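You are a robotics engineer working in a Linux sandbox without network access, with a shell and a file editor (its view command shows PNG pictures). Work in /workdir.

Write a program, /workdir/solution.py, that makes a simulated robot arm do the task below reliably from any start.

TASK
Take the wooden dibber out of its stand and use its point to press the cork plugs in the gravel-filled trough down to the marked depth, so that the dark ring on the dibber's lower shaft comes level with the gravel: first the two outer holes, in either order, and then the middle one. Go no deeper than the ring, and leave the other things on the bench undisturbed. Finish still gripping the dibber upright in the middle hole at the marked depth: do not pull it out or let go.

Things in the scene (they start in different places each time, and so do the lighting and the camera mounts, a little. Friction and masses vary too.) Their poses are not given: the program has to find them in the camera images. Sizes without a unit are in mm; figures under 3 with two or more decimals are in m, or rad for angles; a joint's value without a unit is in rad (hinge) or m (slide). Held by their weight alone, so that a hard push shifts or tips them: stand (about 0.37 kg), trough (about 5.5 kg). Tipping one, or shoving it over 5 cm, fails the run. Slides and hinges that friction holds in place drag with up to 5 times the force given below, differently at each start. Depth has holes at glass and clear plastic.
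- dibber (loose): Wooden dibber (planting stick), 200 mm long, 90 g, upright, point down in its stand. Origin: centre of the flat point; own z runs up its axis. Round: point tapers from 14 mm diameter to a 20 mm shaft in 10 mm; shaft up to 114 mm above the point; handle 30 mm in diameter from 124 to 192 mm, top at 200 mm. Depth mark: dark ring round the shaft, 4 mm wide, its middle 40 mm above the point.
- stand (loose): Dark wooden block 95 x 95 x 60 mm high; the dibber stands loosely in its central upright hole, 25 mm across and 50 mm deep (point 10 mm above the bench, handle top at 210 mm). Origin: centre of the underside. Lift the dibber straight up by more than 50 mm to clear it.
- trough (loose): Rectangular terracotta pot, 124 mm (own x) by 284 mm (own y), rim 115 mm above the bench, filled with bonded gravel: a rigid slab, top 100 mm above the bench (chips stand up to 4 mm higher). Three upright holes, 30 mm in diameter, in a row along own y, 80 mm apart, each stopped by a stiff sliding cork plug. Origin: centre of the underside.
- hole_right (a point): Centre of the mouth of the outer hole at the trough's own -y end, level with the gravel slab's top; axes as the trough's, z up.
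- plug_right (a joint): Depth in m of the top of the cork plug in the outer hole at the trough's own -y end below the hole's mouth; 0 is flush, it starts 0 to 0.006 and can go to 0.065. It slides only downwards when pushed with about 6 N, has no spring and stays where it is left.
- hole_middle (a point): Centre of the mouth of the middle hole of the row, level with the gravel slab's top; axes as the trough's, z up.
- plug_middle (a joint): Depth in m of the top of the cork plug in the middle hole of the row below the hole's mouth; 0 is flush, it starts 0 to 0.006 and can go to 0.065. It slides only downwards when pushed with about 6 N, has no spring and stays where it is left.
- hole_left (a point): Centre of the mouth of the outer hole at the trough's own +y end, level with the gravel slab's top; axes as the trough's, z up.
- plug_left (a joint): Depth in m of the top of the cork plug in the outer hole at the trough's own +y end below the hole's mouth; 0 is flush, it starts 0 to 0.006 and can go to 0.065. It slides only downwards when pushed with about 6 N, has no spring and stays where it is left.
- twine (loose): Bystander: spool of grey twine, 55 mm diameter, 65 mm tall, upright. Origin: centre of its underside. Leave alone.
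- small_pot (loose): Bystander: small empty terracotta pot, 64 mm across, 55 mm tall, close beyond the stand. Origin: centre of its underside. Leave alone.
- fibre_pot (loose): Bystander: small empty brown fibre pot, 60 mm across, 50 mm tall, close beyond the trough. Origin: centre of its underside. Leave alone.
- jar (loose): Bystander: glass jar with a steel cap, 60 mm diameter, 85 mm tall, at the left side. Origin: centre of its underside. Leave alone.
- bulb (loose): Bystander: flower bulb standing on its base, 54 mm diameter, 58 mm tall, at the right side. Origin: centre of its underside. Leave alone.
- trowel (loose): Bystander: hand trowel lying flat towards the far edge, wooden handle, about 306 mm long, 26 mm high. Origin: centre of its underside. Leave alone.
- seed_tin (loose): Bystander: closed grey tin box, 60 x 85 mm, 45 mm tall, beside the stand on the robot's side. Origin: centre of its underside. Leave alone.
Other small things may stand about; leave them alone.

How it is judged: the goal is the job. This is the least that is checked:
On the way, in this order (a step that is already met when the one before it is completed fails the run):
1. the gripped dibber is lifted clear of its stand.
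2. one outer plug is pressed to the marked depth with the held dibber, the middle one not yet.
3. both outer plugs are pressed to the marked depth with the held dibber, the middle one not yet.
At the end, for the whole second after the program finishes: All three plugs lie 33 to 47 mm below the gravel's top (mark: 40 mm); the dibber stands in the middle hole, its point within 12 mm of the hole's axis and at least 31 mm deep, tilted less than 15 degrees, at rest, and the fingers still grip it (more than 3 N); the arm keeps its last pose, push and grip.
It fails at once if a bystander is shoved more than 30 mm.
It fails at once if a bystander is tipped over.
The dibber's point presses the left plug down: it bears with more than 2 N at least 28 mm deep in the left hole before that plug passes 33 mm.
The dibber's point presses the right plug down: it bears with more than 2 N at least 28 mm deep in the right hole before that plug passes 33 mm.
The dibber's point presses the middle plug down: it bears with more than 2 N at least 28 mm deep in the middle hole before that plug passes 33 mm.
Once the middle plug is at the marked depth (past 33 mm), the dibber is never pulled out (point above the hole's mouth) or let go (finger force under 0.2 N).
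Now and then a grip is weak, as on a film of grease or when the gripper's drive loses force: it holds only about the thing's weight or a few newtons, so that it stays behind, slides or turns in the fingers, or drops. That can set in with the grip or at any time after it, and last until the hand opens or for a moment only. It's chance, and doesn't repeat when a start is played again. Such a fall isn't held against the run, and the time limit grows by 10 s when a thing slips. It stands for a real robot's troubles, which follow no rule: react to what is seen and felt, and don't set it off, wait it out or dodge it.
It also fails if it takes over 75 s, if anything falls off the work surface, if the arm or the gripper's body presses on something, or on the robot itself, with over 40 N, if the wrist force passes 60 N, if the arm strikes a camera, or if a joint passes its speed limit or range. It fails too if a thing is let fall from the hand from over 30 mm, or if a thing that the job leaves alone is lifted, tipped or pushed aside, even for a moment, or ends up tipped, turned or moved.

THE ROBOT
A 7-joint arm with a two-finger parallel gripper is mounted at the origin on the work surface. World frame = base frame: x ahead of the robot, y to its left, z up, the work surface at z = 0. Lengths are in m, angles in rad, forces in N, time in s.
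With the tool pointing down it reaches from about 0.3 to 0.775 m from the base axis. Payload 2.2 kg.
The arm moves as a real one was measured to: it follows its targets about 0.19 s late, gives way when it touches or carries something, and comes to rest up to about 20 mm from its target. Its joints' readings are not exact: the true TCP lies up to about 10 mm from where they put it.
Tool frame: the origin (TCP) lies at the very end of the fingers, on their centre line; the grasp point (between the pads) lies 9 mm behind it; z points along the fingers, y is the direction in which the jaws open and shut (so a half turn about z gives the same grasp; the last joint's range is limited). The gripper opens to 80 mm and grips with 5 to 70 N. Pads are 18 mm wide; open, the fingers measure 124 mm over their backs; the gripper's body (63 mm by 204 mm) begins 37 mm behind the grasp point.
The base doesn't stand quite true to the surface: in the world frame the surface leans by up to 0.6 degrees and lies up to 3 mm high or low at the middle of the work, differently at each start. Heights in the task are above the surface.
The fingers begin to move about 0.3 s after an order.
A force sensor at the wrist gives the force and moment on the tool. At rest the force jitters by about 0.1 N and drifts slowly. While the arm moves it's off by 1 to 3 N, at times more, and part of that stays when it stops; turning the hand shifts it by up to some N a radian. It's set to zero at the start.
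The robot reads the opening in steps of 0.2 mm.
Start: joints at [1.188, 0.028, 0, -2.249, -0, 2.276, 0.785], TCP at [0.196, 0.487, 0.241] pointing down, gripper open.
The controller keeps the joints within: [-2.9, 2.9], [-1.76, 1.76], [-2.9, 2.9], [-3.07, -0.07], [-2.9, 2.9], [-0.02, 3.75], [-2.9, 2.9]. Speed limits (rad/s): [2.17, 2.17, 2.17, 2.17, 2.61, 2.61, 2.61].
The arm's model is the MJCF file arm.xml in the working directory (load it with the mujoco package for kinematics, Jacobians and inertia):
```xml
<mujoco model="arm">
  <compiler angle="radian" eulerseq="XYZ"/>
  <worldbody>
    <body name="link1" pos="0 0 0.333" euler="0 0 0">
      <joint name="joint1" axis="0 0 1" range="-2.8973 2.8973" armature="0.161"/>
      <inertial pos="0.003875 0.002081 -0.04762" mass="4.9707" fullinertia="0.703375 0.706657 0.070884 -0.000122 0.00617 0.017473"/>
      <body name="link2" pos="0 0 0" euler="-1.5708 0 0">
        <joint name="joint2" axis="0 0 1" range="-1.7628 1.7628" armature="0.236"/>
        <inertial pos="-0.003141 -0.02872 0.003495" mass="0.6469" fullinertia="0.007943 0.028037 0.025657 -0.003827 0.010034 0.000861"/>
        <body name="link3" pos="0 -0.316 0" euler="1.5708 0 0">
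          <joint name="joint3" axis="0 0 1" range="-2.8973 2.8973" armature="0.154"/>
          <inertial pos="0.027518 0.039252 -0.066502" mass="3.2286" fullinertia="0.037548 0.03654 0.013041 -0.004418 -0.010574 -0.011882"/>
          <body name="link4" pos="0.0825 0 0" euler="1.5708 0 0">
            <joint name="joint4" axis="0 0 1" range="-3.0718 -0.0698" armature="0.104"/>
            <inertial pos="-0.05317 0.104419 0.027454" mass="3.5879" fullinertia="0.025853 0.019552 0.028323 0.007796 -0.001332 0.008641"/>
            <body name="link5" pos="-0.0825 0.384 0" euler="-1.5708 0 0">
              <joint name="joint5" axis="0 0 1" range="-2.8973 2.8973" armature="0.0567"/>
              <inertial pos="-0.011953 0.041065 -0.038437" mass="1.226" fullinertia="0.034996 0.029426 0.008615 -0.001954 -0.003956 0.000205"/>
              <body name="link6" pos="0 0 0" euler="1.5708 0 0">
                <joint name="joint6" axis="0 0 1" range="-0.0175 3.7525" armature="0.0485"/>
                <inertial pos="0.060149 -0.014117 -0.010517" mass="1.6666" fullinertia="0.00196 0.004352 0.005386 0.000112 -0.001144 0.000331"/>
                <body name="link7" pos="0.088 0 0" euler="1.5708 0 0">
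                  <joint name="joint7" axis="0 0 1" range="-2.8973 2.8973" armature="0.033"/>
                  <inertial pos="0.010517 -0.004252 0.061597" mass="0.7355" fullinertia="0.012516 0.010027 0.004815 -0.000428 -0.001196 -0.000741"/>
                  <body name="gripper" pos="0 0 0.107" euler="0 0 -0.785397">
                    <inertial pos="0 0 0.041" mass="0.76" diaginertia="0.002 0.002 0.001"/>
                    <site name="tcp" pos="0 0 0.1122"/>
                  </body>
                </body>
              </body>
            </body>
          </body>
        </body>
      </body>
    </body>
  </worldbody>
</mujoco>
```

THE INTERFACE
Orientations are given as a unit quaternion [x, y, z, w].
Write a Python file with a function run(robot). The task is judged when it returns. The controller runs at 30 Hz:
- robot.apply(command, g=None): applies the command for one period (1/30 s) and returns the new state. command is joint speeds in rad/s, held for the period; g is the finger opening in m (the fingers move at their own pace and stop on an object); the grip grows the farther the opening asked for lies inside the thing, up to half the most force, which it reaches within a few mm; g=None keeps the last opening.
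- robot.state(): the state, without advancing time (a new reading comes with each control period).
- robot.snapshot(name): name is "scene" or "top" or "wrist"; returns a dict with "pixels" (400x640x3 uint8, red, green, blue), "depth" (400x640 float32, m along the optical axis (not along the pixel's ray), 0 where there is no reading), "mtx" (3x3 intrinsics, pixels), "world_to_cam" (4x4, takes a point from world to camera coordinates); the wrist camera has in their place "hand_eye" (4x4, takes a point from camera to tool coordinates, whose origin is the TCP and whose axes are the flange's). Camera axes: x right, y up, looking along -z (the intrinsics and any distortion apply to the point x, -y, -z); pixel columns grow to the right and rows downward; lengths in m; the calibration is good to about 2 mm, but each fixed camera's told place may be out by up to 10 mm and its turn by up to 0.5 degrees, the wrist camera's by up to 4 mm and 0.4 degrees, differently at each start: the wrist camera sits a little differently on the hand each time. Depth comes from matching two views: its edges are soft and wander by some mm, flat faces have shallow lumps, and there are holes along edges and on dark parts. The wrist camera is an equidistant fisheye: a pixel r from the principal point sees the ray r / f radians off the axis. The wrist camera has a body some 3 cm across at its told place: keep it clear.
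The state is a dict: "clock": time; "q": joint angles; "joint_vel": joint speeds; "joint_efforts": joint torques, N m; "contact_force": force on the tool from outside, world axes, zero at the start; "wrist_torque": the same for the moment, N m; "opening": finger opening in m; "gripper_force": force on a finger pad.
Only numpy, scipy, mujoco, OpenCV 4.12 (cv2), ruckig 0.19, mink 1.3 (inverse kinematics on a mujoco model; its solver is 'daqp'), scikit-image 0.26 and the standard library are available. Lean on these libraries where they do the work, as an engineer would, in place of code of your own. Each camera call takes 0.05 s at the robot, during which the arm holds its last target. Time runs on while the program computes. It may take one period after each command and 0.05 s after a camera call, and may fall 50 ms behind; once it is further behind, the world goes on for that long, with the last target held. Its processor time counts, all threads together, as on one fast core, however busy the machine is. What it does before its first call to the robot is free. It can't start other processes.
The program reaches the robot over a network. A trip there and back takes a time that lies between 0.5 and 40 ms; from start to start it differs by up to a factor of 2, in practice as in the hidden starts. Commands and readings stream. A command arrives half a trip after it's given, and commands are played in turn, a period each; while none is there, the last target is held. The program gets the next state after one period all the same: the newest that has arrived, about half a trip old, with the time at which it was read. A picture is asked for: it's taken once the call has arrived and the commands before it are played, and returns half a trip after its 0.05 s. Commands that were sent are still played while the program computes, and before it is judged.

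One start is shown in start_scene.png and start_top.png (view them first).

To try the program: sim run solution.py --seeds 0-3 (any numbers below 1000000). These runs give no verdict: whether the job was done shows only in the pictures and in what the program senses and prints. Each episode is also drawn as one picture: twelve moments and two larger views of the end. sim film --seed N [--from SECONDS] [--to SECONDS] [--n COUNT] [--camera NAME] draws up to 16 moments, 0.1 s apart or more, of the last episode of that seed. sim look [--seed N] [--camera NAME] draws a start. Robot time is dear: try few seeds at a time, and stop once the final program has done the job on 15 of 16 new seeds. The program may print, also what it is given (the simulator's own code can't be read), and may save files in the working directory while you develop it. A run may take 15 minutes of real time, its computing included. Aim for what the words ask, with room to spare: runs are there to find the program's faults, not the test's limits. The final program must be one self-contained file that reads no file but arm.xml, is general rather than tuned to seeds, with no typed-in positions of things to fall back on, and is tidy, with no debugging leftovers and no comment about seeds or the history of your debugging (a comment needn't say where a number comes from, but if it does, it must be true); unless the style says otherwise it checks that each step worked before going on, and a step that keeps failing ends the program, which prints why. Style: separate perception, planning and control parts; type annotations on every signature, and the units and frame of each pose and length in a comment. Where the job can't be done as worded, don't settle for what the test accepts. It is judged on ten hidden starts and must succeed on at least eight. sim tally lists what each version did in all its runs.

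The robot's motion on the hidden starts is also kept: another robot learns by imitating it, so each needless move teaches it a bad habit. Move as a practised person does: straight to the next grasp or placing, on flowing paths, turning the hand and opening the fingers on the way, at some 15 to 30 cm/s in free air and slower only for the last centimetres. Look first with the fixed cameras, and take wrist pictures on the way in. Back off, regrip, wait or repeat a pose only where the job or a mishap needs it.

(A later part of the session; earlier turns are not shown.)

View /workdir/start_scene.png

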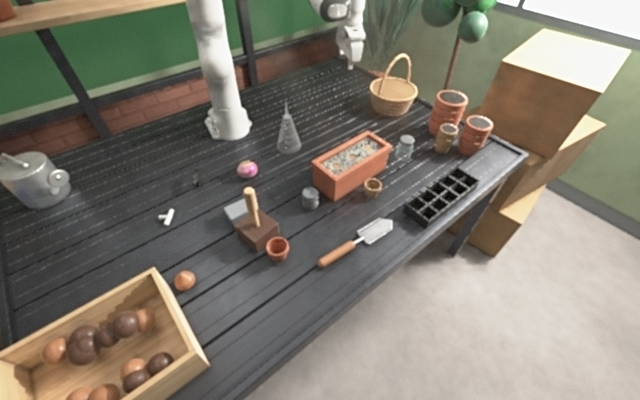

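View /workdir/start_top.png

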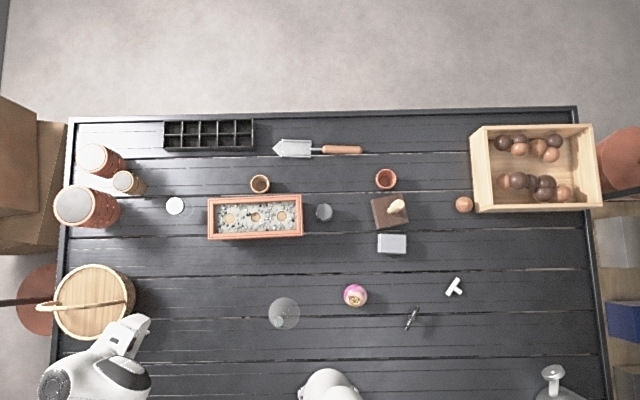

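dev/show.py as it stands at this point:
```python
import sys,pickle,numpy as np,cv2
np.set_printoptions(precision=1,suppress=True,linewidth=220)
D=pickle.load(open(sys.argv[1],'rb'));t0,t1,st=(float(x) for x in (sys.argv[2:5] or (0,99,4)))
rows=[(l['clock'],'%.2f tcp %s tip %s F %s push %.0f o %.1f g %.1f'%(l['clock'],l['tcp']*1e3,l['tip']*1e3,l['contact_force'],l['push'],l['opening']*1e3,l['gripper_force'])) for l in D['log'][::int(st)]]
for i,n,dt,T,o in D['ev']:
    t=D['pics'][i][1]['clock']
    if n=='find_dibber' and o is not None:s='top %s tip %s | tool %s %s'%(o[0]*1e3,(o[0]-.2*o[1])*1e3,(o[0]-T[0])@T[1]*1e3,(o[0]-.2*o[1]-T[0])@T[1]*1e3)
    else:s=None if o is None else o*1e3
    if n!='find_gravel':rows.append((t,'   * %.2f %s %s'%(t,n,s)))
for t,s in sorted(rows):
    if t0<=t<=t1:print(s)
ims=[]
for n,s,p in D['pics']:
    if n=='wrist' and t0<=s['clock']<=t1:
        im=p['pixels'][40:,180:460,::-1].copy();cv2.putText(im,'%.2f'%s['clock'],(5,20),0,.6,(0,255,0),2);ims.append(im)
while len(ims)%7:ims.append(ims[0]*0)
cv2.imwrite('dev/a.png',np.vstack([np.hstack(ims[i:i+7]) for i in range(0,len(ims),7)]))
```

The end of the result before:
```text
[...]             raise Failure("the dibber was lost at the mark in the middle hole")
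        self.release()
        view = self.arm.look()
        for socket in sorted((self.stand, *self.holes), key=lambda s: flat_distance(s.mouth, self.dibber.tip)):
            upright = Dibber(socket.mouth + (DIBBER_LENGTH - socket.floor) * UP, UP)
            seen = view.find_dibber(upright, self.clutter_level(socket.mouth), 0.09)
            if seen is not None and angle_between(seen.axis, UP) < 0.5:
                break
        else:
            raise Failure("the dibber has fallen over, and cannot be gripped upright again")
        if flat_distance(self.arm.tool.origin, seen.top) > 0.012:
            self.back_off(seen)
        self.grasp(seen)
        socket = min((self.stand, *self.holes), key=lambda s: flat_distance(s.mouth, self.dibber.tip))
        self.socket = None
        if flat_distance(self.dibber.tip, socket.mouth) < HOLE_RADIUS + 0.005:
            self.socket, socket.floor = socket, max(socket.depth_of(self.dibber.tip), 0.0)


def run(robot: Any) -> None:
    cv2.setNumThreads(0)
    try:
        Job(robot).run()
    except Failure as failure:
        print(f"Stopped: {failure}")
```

```bash
cd /workdir; python dev/show.py dev/r_7480340120.pkl 11.6 20.2 3;  python dev/show.py dev/r_7373290058.pkl 11.8 19.5 5
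```

```text
11.61 tcp [ 562.4 -281.   260.9] tip [ 565.9 -283.8   99.6] F [-1.1  1.2 12.3] push 12 o 29.2 g 35.0
11.71 tcp [ 561.4 -280.5  257.5] tip [ 564.6 -283.1   96.2] F [-0.7  0.6 12.2] push 12 o 29.2 g 35.0
   * 11.83 find_dibber top [ 560.2 -277.1  291.3] tip [ 562.6 -281.7   91.3] | tool [ -0.5  -2.2 -38.8] [ -3.2  -1.4 161.2]
11.87 tcp [ 561.1 -280.3  249.7] tip [ 562.6 -281.6   88.5] F [-0.2  1.3 12.8] push 12 o 29.2 g 35.0
11.97 tcp [ 561.6 -280.5  243.5] tip [ 562.8 -281.7   82.3] F [-0.9  0.6 12.3] push 13 o 29.2 g 35.0
12.07 tcp [ 562.1 -280.8  238. ] tip [ 563.1 -281.8   76.8] F [-0.8  0.9 12.2] push 12 o 29.2 g 35.0
12.17 tcp [ 562.4 -280.9  233.7] tip [ 563.3 -281.9   72.5] F [-0.2  1.1 11. ] push 6 o 29.2 g 35.0
   * 12.29 find_dibber top [ 561.7 -277.8  271.6] tip [ 563.1 -281.7   71.7] | tool [ -0.5  -2.2 -38.9] [ -3.3  -1.5 161.1]
12.32 tcp [ 562.3 -280.8  232.9] tip [ 563.1 -281.7   71.8] F [-0.7  0.6  5.3] push 4 o 29.2 g 35.0
12.43 tcp [ 562.3 -280.8  232.9] tip [ 563.1 -281.7   71.8] F [-0.8  0.6  5.3] push 5 o 29.2 g 35.0
12.53 tcp [ 562.4 -280.9  232.8] tip [ 563.4 -281.9   71.7] F [-0.9  1.   8.1] push 7 o 29.2 g 35.0
12.62 tcp [ 562.8 -281.   232.7] tip [ 564.1 -282.2   71.6] F [-1.1  1.  10.4] push 8 o 29.2 g 35.0
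12.72 tcp [ 563.  -281.1  232.6] tip [ 564.6 -282.4   71.5] F [-0.7  1.2 11.6] push 11 o 29.2 g 35.0
12.82 tcp [ 562.6 -280.9  231.3] tip [ 564.2 -282.2   70.2] F [-0.9  1.2 12.1] push 8 o 29.2 g 35.0
12.93 tcp [ 561.9 -280.6  228.1] tip [ 563.5 -281.8   67. ] F [-0.9  1.3 10.7] push 3 o 29.2 g 35.0
   * 12.98 find_dibber top [ 561.2 -277.4  265.8] tip [ 563.1 -281.6   65.8] | tool [ -0.5  -2.3 -38.9] [ -3.8  -1.6 161.1]
13.08 tcp [ 562.2 -280.7  226.6] tip [ 563.6 -281.8   65.5] F [-0.6  1.2  6.5] push 1 o 29.2 g 35.0
13.18 tcp [ 562.5 -280.8  227.1] tip [ 564.  -282.1   65.9] F [-0.4  0.5 -1.2] push 0 o 29.2 g 35.0
13.28 tcp [ 562.4 -281.6  230. ] tip [ 563.7 -282.7   68.8] F [-0.1 -0.5 -1.6] push 0 o 29.2 g 35.0
   * 13.41 find_dibber top [ 561.1 -279.2  281.2] tip [ 564.7 -284.6   81.3] | tool [ -1.   -2.3 -38.9] [ -1.6  -1.  161.1]
13.44 tcp [ 562.2 -282.8  250.6] tip [ 564.6 -284.8   89.6] F [-0.3  0.7 -0.6] push 0 o 29.2 g 35.0
13.54 tcp [ 562.4 -283.   267.6] tip [ 564.9 -285.1  106.6] F [-0.7 -0.7 -0. ] push 0 o 29.2 g 35.0
13.64 tcp [ 562.  -282.9  279.6] tip [ 564.8 -285.1  118.6] F [-0.2  0.4  0.1] push 0 o 29.2 g 35.0
13.74 tcp [ 561.6 -282.7  285.2] tip [ 564.4 -285.   124.1] F [-0.4 -0.2  0.3] push 0 o 29.2 g 35.0
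13.84 tcp [ 561.7 -282.1  285.5] tip [ 564.4 -284.3  124.5] F [-0.6 -1.4 -0.3] push 0 o 29.2 g 35.0
13.94 tcp [ 563.7 -277.5  285.1] tip [ 566.3 -279.7  124.1] F [-0.5 -2.  -0.8] push 0 o 29.2 g 35.0
14.04 tcp [ 568.4 -266.   284.4] tip [ 570.6 -268.4  123.4] F [ 0.4 -1.2  0. ] push 0 o 29.2 g 35.0
   * 14.11 find_dibber top [ 570.7 -254.5  323. ] tip [ 573.9 -260.3  123.1] | tool [ -0.9  -2.2 -38.9] [ -1.4  -1.1 161.1]
   * 14.11 find_plug [ 591.8 -208.4  106.7]
14.21 tcp [ 579.4 -237.2  283.8] tip [ 581.7 -239.5  122.8] F [ 1.3  1.4 -1.1] push 0 o 29.2 g 35.0
14.31 tcp [ 584.  -224.1  283.9] tip [ 586.2 -226.3  122.8] F [ 0.9  1.5 -0.6] push 0 o 29.2 g 35.0
14.41 tcp [ 585.5 -215.4  284. ] tip [ 587.7 -217.5  122.9] F [-0.3  0.4  0.2] push 0 o 29.2 g 35.0
   * 14.53 find_dibber top [ 584.7 -206.6  321.3] tip [ 587.8 -212.2  121.4] | tool [ -0.9  -2.2 -38.8] [ -1.5  -0.8 161.2]
   * 14.53 find_plug [ 593.8 -209.4  107.8]
14.57 tcp [ 585.6 -208.7  280.9] tip [ 587.9 -211.   119.8] F [-0.7 -0.2 -1.1] push 0 o 29.2 g 35.0
14.67 tcp [ 585.5 -208.1  277.2] tip [ 587.8 -210.4  116.1] F [-0.7 -0.1 -1.1] push 0 o 29.2 g 35.0
14.77 tcp [ 585.7 -208.1  275.3] tip [ 587.8 -210.4  114.2] F [-0.5 -0.  -1.1] push 0 o 29.2 g 35.0
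14.87 tcp [ 586.9 -208.6  275.9] tip [ 589.4 -210.9  114.7] F [-0.3  0.1 -1.2] push 0 o 29.2 g 35.0
14.97 tcp [ 588.  -208.7  277. ] tip [ 590.8 -211.2  115.9] F [-0.5 -0.  -0.6] push 0 o 29.2 g 35.0
15.07 tcp [ 588.6 -208.8  277.4] tip [ 591.6 -211.3  116.3] F [-0.1 -0.1  0.3] push 0 o 29.2 g 35.0
15.17 tcp [ 588.5 -208.7  275.2] tip [ 591.  -211.1  114. ] F [-0.9 -0.2  0. ] push 0 o 29.2 g 35.0
15.27 tcp [ 589.7 -209.1  270.3] tip [ 592.3 -211.5  109.2] F [ 0.2  0.3 -0.4] push 0 o 29.2 g 35.0
15.37 tcp [ 590.6 -209.3  264.7] tip [ 593.6 -211.9  103.5] F [-0.6  0.3  4.9] push 4 o 29.2 g 35.0
15.47 tcp [ 591.9 -209.8  264.4] tip [ 596.  -212.7  103.3] F [-1.3  0.5 10.1] push 6 o 29.2 g 35.0
15.57 tcp [ 592.5 -209.9  264.1] tip [ 597.2 -213.   103. ] F [-1.6  0.3 12.8] push 11 o 29.2 g 35.0
15.67 tcp [ 591.9 -209.7  262. ] tip [ 596.7 -212.8  100.8] F [-1.4  0.1 12.8] push 12 o 29.2 g 35.0
15.77 tcp [ 590.5 -209.   258. ] tip [ 594.9 -212.    96.8] F [-1.2 -0.  12.5] push 12 o 29.2 g 35.0
   * 15.90 find_dibber top [ 589.  -205.4  290.5] tip [ 593.1 -211.1   90.6] | tool [ -0.7  -2.2 -38.8] [ -2.6  -0.9 161.2]
15.93 tcp [ 590.3 -208.7  248.7] tip [ 593.2 -211.1   87.5] F [-0.1 -0.3  6.9] push 9 o 29.8 g 2.9
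16.03 tcp [ 589.8 -208.1  239.8] tip [ 591.9 -210.2   78.7] F [-0.8 -0.7 10.5] push 3 o 30.0 g 2.2
16.13 tcp [ 590.4 -208.3  237.2] tip [ 592.6 -210.4   76.1] F [-1.1 -0.3  2.5] push 1 o 30.0 g 2.1
16.23 tcp [ 590.7 -208.4  237.9] tip [ 593.1 -210.5   76.7] F [-0.4  0.2 -0.6] push 0 o 30.0 g 2.0
16.33 tcp [ 591.5 -208.2  240.2] tip [ 594.1 -210.4   79. ] F [ 0.2 -0.4 -0.4] push 0 o 30.0 g 2.0
16.43 tcp [ 591.9 -208.   243. ] tip [ 594.7 -210.3   81.8] F [ 0.2  0.3 -0.7] push 0 o 30.0 g 2.0
   * 16.52 find_dibber top [ 590.3 -204.4  289.5] tip [ 596.1 -210.6   89.7] | tool [ -1.   -2.3 -45.5] [ -1.1  -0.8 154.4]
   * 16.58 find_dibber top [ 590.3 -204.2  290.5] tip [ 596.2 -210.7   90.7] | tool [ -1.1  -2.4 -45.9] [ -1.   -0.8 154.1]
16.65 tcp [ 592.  -208.   245.4] tip [ 596.5 -210.8   91.4] F [-0.3 -0.1 -0.6] push 0 o 30.0 g 2.0
16.75 tcp [ 592.1 -208.   245.7] tip [ 596.6 -210.9   91.7] F [ 0.  -0.3 -0.9] push 0 o 30.0 g 2.0
16.85 tcp [ 591.8 -207.9  245.6] tip [ 596.2 -210.7   91.6] F [ 0.1 -0.1 -0.6] push 0 o 30.0 g 2.0
16.95 tcp [ 591.5 -207.8  245.5] tip [ 595.6 -210.6   91.5] F [-0.1 -0.3  0.1] push 0 o 32.7 g 0.0
17.05 tcp [ 591.6 -207.7  245.5] tip [ 595.7 -210.4   91.5] F [-0.2 -0.6 -0.1] push 0 o 41.2 g 0.0
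17.15 tcp [ 592.5 -205.9  247.2] tip [ 596.9 -208.8   93.2] F [ 0.  -0.1 -0.7] push 0 o 43.6 g 0.0
17.25 tcp [ 593.2 -203.2  251.6] tip [ 598.1 -206.9   97.6] F [0.2 1.  0.2] push 0 o 38.6 g 0.0
17.35 tcp [ 592.4 -202.1  254.6] tip [ 597.  -205.8  100.7] F [-0.4 -0.1 -0.1] push 0 o 29.4 g 35.1
   * 17.41 find_dibber top [ 592.1 -198.8  283.1] tip [ 596.4 -209.8   83.4] | tool [  0.1  -2.5 -28.2] [ -0.7   2.8 171.7]
   * 17.47 find_dibber top [ 591.9 -198.7  283. ] tip [ 596.2 -209.8   83.3] | tool [  0.1  -2.6 -28.2] [ -0.4   2.8 171.7]
17.57 tcp [ 591.9 -202.   254.9] tip [ 596.2 -209.8   83.4] F [-0.2 -0.2 -0.1] push 0 o 29.4 g 11.0
17.67 tcp [ 591.8 -202.5  254.7] tip [ 596.  -210.3   83.2] F [-0.2  0.3  1. ] push 0 o 29.6 g 4.9
17.77 tcp [ 591.  -203.9  252.9] tip [ 594.8 -211.3   81.3] F [-0.1  0.1  0.4] push 0 o 29.6 g 4.9
17.87 tcp [ 590.4 -205.2  249. ] tip [ 593.6 -212.2   77.5] F [-0.5  0.3 -0.1] push 0 o 29.6 g 4.9
17.97 tcp [ 590.2 -205.5  247. ] tip [ 593.5 -212.2   75.5] F [-0.2 -0.4 -0. ] push 0 o 29.6 g 4.9
18.07 tcp [ 590.3 -205.6  248. ] tip [ 594.  -212.3   76.4] F [-0.4 -0.4 -0.9] push 0 o 29.6 g 4.9
18.17 tcp [ 591.1 -205.9  251. ] tip [ 595.3 -212.8   79.4] F [ 0.  -0.2 -0.2] push 0 o 29.6 g 4.9
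   * 18.30 find_dibber top [ 591.6 -203.4  283. ] tip [ 596.1 -208.5   83.1] | tool [  0.4  -2.1 -29.6] [ -1.3  -1.5 170.4]
   * 18.35 find_dibber top [ 591.7 -203.6  283.1] tip [ 596.3 -208.6   83.2] | tool [  0.5  -2.  -29.4] [ -1.1  -1.5 170.6]
18.38 tcp [ 591.5 -206.1  253.9] tip [ 596.3 -208.6   83.3] F [-0.3  0.1 -0.5] push 0 o 29.6 g 4.9
18.48 tcp [ 591.5 -206.1  254.1] tip [ 596.3 -208.6   83.6] F [-0.1 -0.  -0.5] push 0 o 29.6 g 4.9
18.58 tcp [ 591.5 -206.1  254.4] tip [ 596.4 -208.6   83.9] F [-0.2  0.1 -0.4] push 0 o 29.6 g 4.9
18.68 tcp [ 591.5 -206.1  254.5] tip [ 596.4 -208.7   84. ] F [-0.1 -0.1 -0. ] push 0 o 30.2 g 0.0
18.78 tcp [ 591.5 -206.1  254.6] tip [ 596.5 -208.7   84.1] F [ 0.2 -0.4  0.1] push 0 o 38.2 g 0.0
18.88 tcp [ 591.1 -205.2  253.9] tip [ 595.4 -207.6   83.3] F [-0.8 -0.4 -0.1] push 0 o 43.2 g 0.0
18.98 tcp [ 591.3 -203.5  250.5] tip [ 594.4 -205.6   79.9] F [-0.4 -0.1 -0.8] push 0 o 41.2 g 0.0
19.08 tcp [ 591.1 -202.8  247. ] tip [ 593.4 -204.7   76.5] F [-0.4 -0.3 -0.3] push 0 o 32.3 g 0.0
   * 19.18 find_dibber top [ 592.3 -199.9  283.1] tip [ 596.4 -207.8   83.3] | tool [  0.8  -2.5 -36.8] [  2.9   0.5 163.2]
   * 19.23 find_dibber top [ 592.3 -200.   282.9] tip [ 596.5 -207.7   83.1] | tool [  0.8  -2.4 -36.7] [  2.7   0.3 163.3]
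19.30 tcp [ 591.5 -202.9  246.3] tip [ 596.7 -207.7   83.1] F [-0.6  0.2  0.3] push 0 o 29.2 g 35.0
19.40 tcp [ 591.5 -202.9  246.3] tip [ 596.7 -207.8   83.1] F [-0.4  0.5  1.9] push 0 o 29.2 g 34.9
19.50 tcp [ 591.3 -203.8  246.1] tip [ 596.7 -208.4   82.9] F [-0.4  0.6  6.5] push 3 o 29.2 g 34.9
19.60 tcp [ 591.2 -205.4  245.8] tip [ 597.5 -208.7   82.6] F [-0.6  0.9 10.2] push 7 o 29.2 g 34.9
19.70 tcp [ 591.  -206.6  245.4] tip [ 597.9 -209.1   82.2] F [-0.6  1.3 11.9] push 11 o 29.2 g 34.9
19.80 tcp [ 590.3 -206.3  242.9] tip [ 597.4 -208.8   79.7] F [-0.6  1.4 11.9] push 12 o 29.2 g 34.9
19.90 tcp [ 589.4 -205.7  239.1] tip [ 596.1 -208.2   75.9] F [ 0.7  0.8 11.2] push 12 o 29.2 g 34.9
20.00 tcp [ 589.1 -205.6  234.4] tip [ 595.7 -208.    71.2] F [ 0.1  0.9 11.4] push 4 o 29.2 g 34.9
   * 20.09 find_dibber top [ 590.2 -203.6  267.7] tip [ 596.4 -207.8   67.9] | tool [  0.8  -2.3 -36.7] [  2.9  -0.2 163.2]
20.16 tcp [ 590.1 -205.9  230.1] tip [ 597.2 -208.1   67. ] F [-0.   1.5  7.4] push 1 o 29.2 g 34.9
11.85 tcp [599.1 242.1 284.5] tip [603.  238.  122.9] F [-0.5  0.7 -0.1] push 0 o 29.2 g 34.8
12.02 tcp [602.5 284.9 284.9] tip [606.5 280.9 123.4] F [ 0.4  2.6 -1.4] push 0 o 30.0 g 2.5
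12.18 tcp [606.2 309.8 285.6] tip [611.1 306.3 124.1] F [-0.9  1.3 -0.3] push 0 o 30.2 g 2.4
12.35 tcp [608.6 308.4 286.7] tip [614.  305.1 125.1] F [-0.5 -0.3 -0.8] push 0 o 30.2 g 2.3
   * 12.48 find_dibber top [607.9 305.3 325.3] tip [615.3 303.9 125.5] | tool [ -0.8   2.9 -38.2] [ -0.4  -2.3 161.7]
   * 12.53 find_dibber top [607.8 305.4 325.5] tip [615.8 303.4 125.7] | tool [ -0.8   2.6 -38.2] [ -0.2  -1.8 161.7]
   * 12.53 find_plug [617.2 324.9 111.1]
12.63 tcp [609.4 307.  287.9] tip [615.9 303.5 126.3] F [-0.5 -0.4 -0.8] push 0 o 30.2 g 2.3
12.80 tcp [608.7 307.6 287.3] tip [615.1 304.1 125.8] F [-0.6 -0.5  0.3] push 0 o 30.2 g 2.3
12.97 tcp [607.5 315.8 282.7] tip [613.4 312.1 121.1] F [-1.4  0.  -0.1] push 0 o 30.2 g 2.3
   * 13.09 find_dibber top [607.3 322.4 320.3] tip [616.  321.8 120.5] | tool [ -1.    2.6 -38.2] [  1.   -2.4 161.7]
   * 13.09 find_plug [617.2 324.9 111.4]
13.19 tcp [610.2 328.8 282. ] tip [617.4 326.9 120.4] F [ 0.1 -0.2 -1. ] push 0 o 30.2 g 2.3
13.36 tcp [610.6 328.7 281.1] tip [617.1 326.5 119.5] F [-0.3  0.1 -0.6] push 0 o 30.2 g 2.3
13.53 tcp [610.4 328.1 273.2] tip [615.8 325.2 111.6] F [-0.  -0.3 -0.4] push 0 o 30.2 g 2.3
13.69 tcp [611.8 329.  266.5] tip [618.1 326.7 104.9] F [-0.5  0.2  4.8] push 3 o 30.2 g 1.9
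13.86 tcp [612.  329.3 262.6] tip [619.  327.5 101. ] F [-1.  -1.1  8.3] push 5 o 30.0 g 1.9
14.03 tcp [611.8 329.3 258.4] tip [619.  327.6  96.8] F [-0.8 -0.6 11.8] push 11 o 30.0 g 1.8
   * 14.16 find_dibber top [609.9 327.4 302. ] tip [614.4 324.9 102.1] | tool [ -0.3   2.9 -46.9] [ -3.4  -1.3 153.1]
14.26 tcp [611.  328.9 249.6] tip [614.2 324.8  96.6] F [-0.9 -0.1 10.9] push 4 o 30.0 g 2.0
14.43 tcp [611.5 329.2 247.4] tip [614.8 325.1  94.4] F [-0.3  0.1  1.6] push 1 o 30.0 g 1.9
   * 14.55 find_dibber top [609.8 327.4 294. ] tip [615.  325.2  94.1] | tool [ -0.5   2.8 -46.3] [ -2.6  -1.5 153.6]
   * 14.61 find_dibber top [609.1 327.  293.6] tip [615.2 325.1  93.7] | tool [ -0.9   2.7 -46. ] [ -1.4  -1.6 154. ]
14.71 tcp [610.5 328.2 247.5] tip [614.6 324.5  93.7] F [-0.2  0.3  0.6] push 0 o 30.2 g 2.2
14.88 tcp [610.4 328.1 247.6] tip [614.5 324.4  93.7] F [-0.4  0.2 -0.7] push 0 o 30.0 g 1.8
15.04 tcp [610.5 327.8 248. ] tip [614.4 324.1  94.1] F [-0.5  0.1 -0.3] push 0 o 38.6 g 0.0
15.21 tcp [612.3 326.  251.8] tip [616.2 323.6  97.9] F [ 0.  -0.2 -0. ] push 0 o 43.0 g 0.0
15.38 tcp [613.4 323.8 256. ] tip [616.8 323.3 102. ] F [-0.6  0.2 -0.1] push 0 o 29.4 g 35.0
   * 15.43 find_dibber top [610.4 320.8 293.4] tip [615.4 323.3  93.4] | tool [ -2.8   2.6 -37.4] [ -2.9  -2.2 162.6]
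15.60 tcp [613.1 324.4 256.1] tip [615.2 323.7  93.5] F [ 0.1 -0.9  0.1] push 0 o 29.6 g 8.8
15.77 tcp [611.2 326.4 253.4] tip [613.6 324.   90.8] F [-0.6  0.1  1.2] push 0 o 29.8 g 5.1
15.93 tcp [610.4 328.5 247.3] tip [613.5 325.5  84.7] F [-0.7  0.   1.5] push 0 o 29.8 g 5.1
16.10 tcp [611.7 328.2 248.7] tip [615.2 325.5  86.2] F [-0.5 -0.4 -1.2] push 0 o 29.2 g 35.0
   * 16.29 find_dibber top [608.4 324.8 298.6] tip [618.9 320.9  98.9] | tool [ -3.7   2.  -46.3] [ -1.4   2.1 153.7]
16.32 tcp [613.  327.  252.6] tip [618.8 321.   99.1] F [-0.6 -0.3 -0.9] push 0 o 29.2 g 35.0
16.49 tcp [613.  327.  252.8] tip [618.6 321.1  99.3] F [-0.9 -0.2 -0.9] push 0 o 29.2 g 35.0
16.66 tcp [611.8 327.5 255.1] tip [615.2 323.3 101.5] F [-0.3 -0.7 -0.2] push 0 o 29.2 g 35.0
16.82 tcp [612.1 327.2 253.7] tip [614.8 323.1 100.1] F [-0.1 -0.5 -1. ] push 0 o 29.2 g 35.0
   * 17.02 find_dibber top [609.1 325.  295.5] tip [615.7 323.3  95.6] | tool [ -3.7   1.9 -46. ] [ -1.4   2.4 154. ]
17.06 tcp [613.1 327.8 249.4] tip [616.  323.5  95.4] F [-0.4 -0.3 -0.5] push 0 o 29.2 g 35.0
17.23 tcp [613.6 328.1 249.3] tip [616.9 324.   95.3] F [-0.5 -0.1 -0.3] push 0 o 29.2 g 35.0
17.39 tcp [613.8 328.2 248.8] tip [617.4 324.3  94.8] F [-0.1 -0.   0.6] push 0 o 32.1 g 0.0
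17.56 tcp [613.8 328.2 250.2] tip [617.8 324.4  96.3] F [ 0.6  0.6 -0.3] push 0 o 43.2 g 0.0
17.73 tcp [612.1 326.5 257.7] tip [617.7 322.9 103.8] F [-0.8  0.2  0.6] push 0 o 35.5 g 0.0
   * 17.85 find_dibber top [609.9 324.1 293.4] tip [617.7 324.1  93.6] | tool [ -1.8   2.1 -34.1] [ -1.9   1.1 165.9]
17.95 tcp [612.2 326.6 259.4] tip [617.6 324.1  93.6] F [-0.6 -0.1  0.3] push 0 o 29.2 g 35.0
18.12 tcp [611.6 326.6 258.3] tip [616.8 324.   92.5] F [-0.4 -0.6  0.8] push 0 o 29.6 g 1.8
18.28 tcp [610.2 326.9 249.7] tip [614.8 323.5  83.9] F [-0.4 -0.4 -0.3] push 0 o 29.6 g 1.7
18.45 tcp [610.8 327.1 248. ] tip [615.8 324.   82.2] F [-0.5 -0.2 -0.3] push 0 o 29.6 g 1.7
18.62 tcp [612.3 327.9 254.3] tip [617.8 325.   88.5] F [ 0.7 -0.6 -0.1] push 0 o 29.6 g 1.7
   * 18.78 find_dibber top [611.1 325.9 293.5] tip [617.4 324.3  93.6] | tool [ -0.8   2.1 -35.5] [ -2.5   1.6 164.5]
   * 18.83 find_dibber top [611.1 326.  293.3] tip [617.6 323.8  93.5] | tool [ -0.8   2.  -35.1] [ -2.4   2.  164.9]
18.90 tcp [612.5 327.9 258.7] tip [617.8 323.9  93.9] F [-0.3 -0.2 -0.1] push 0 o 29.6 g 1.7
19.07 tcp [612.6 328.  259.3] tip [618.  324.   94.5] F [-0.4 -0.  -0. ] push 0 o 29.6 g 1.7
19.23 tcp [612.6 328.  259.4] tip [618.  324.   94.5] F [-0.4 -0.2  0. ] push 0 o 35.1 g 0.0
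19.40 tcp [611.8 326.5 258.4] tip [616.2 322.   93.5] F [-1.  -0.2 -0.4] push 0 o 43.6 g 0.0
```

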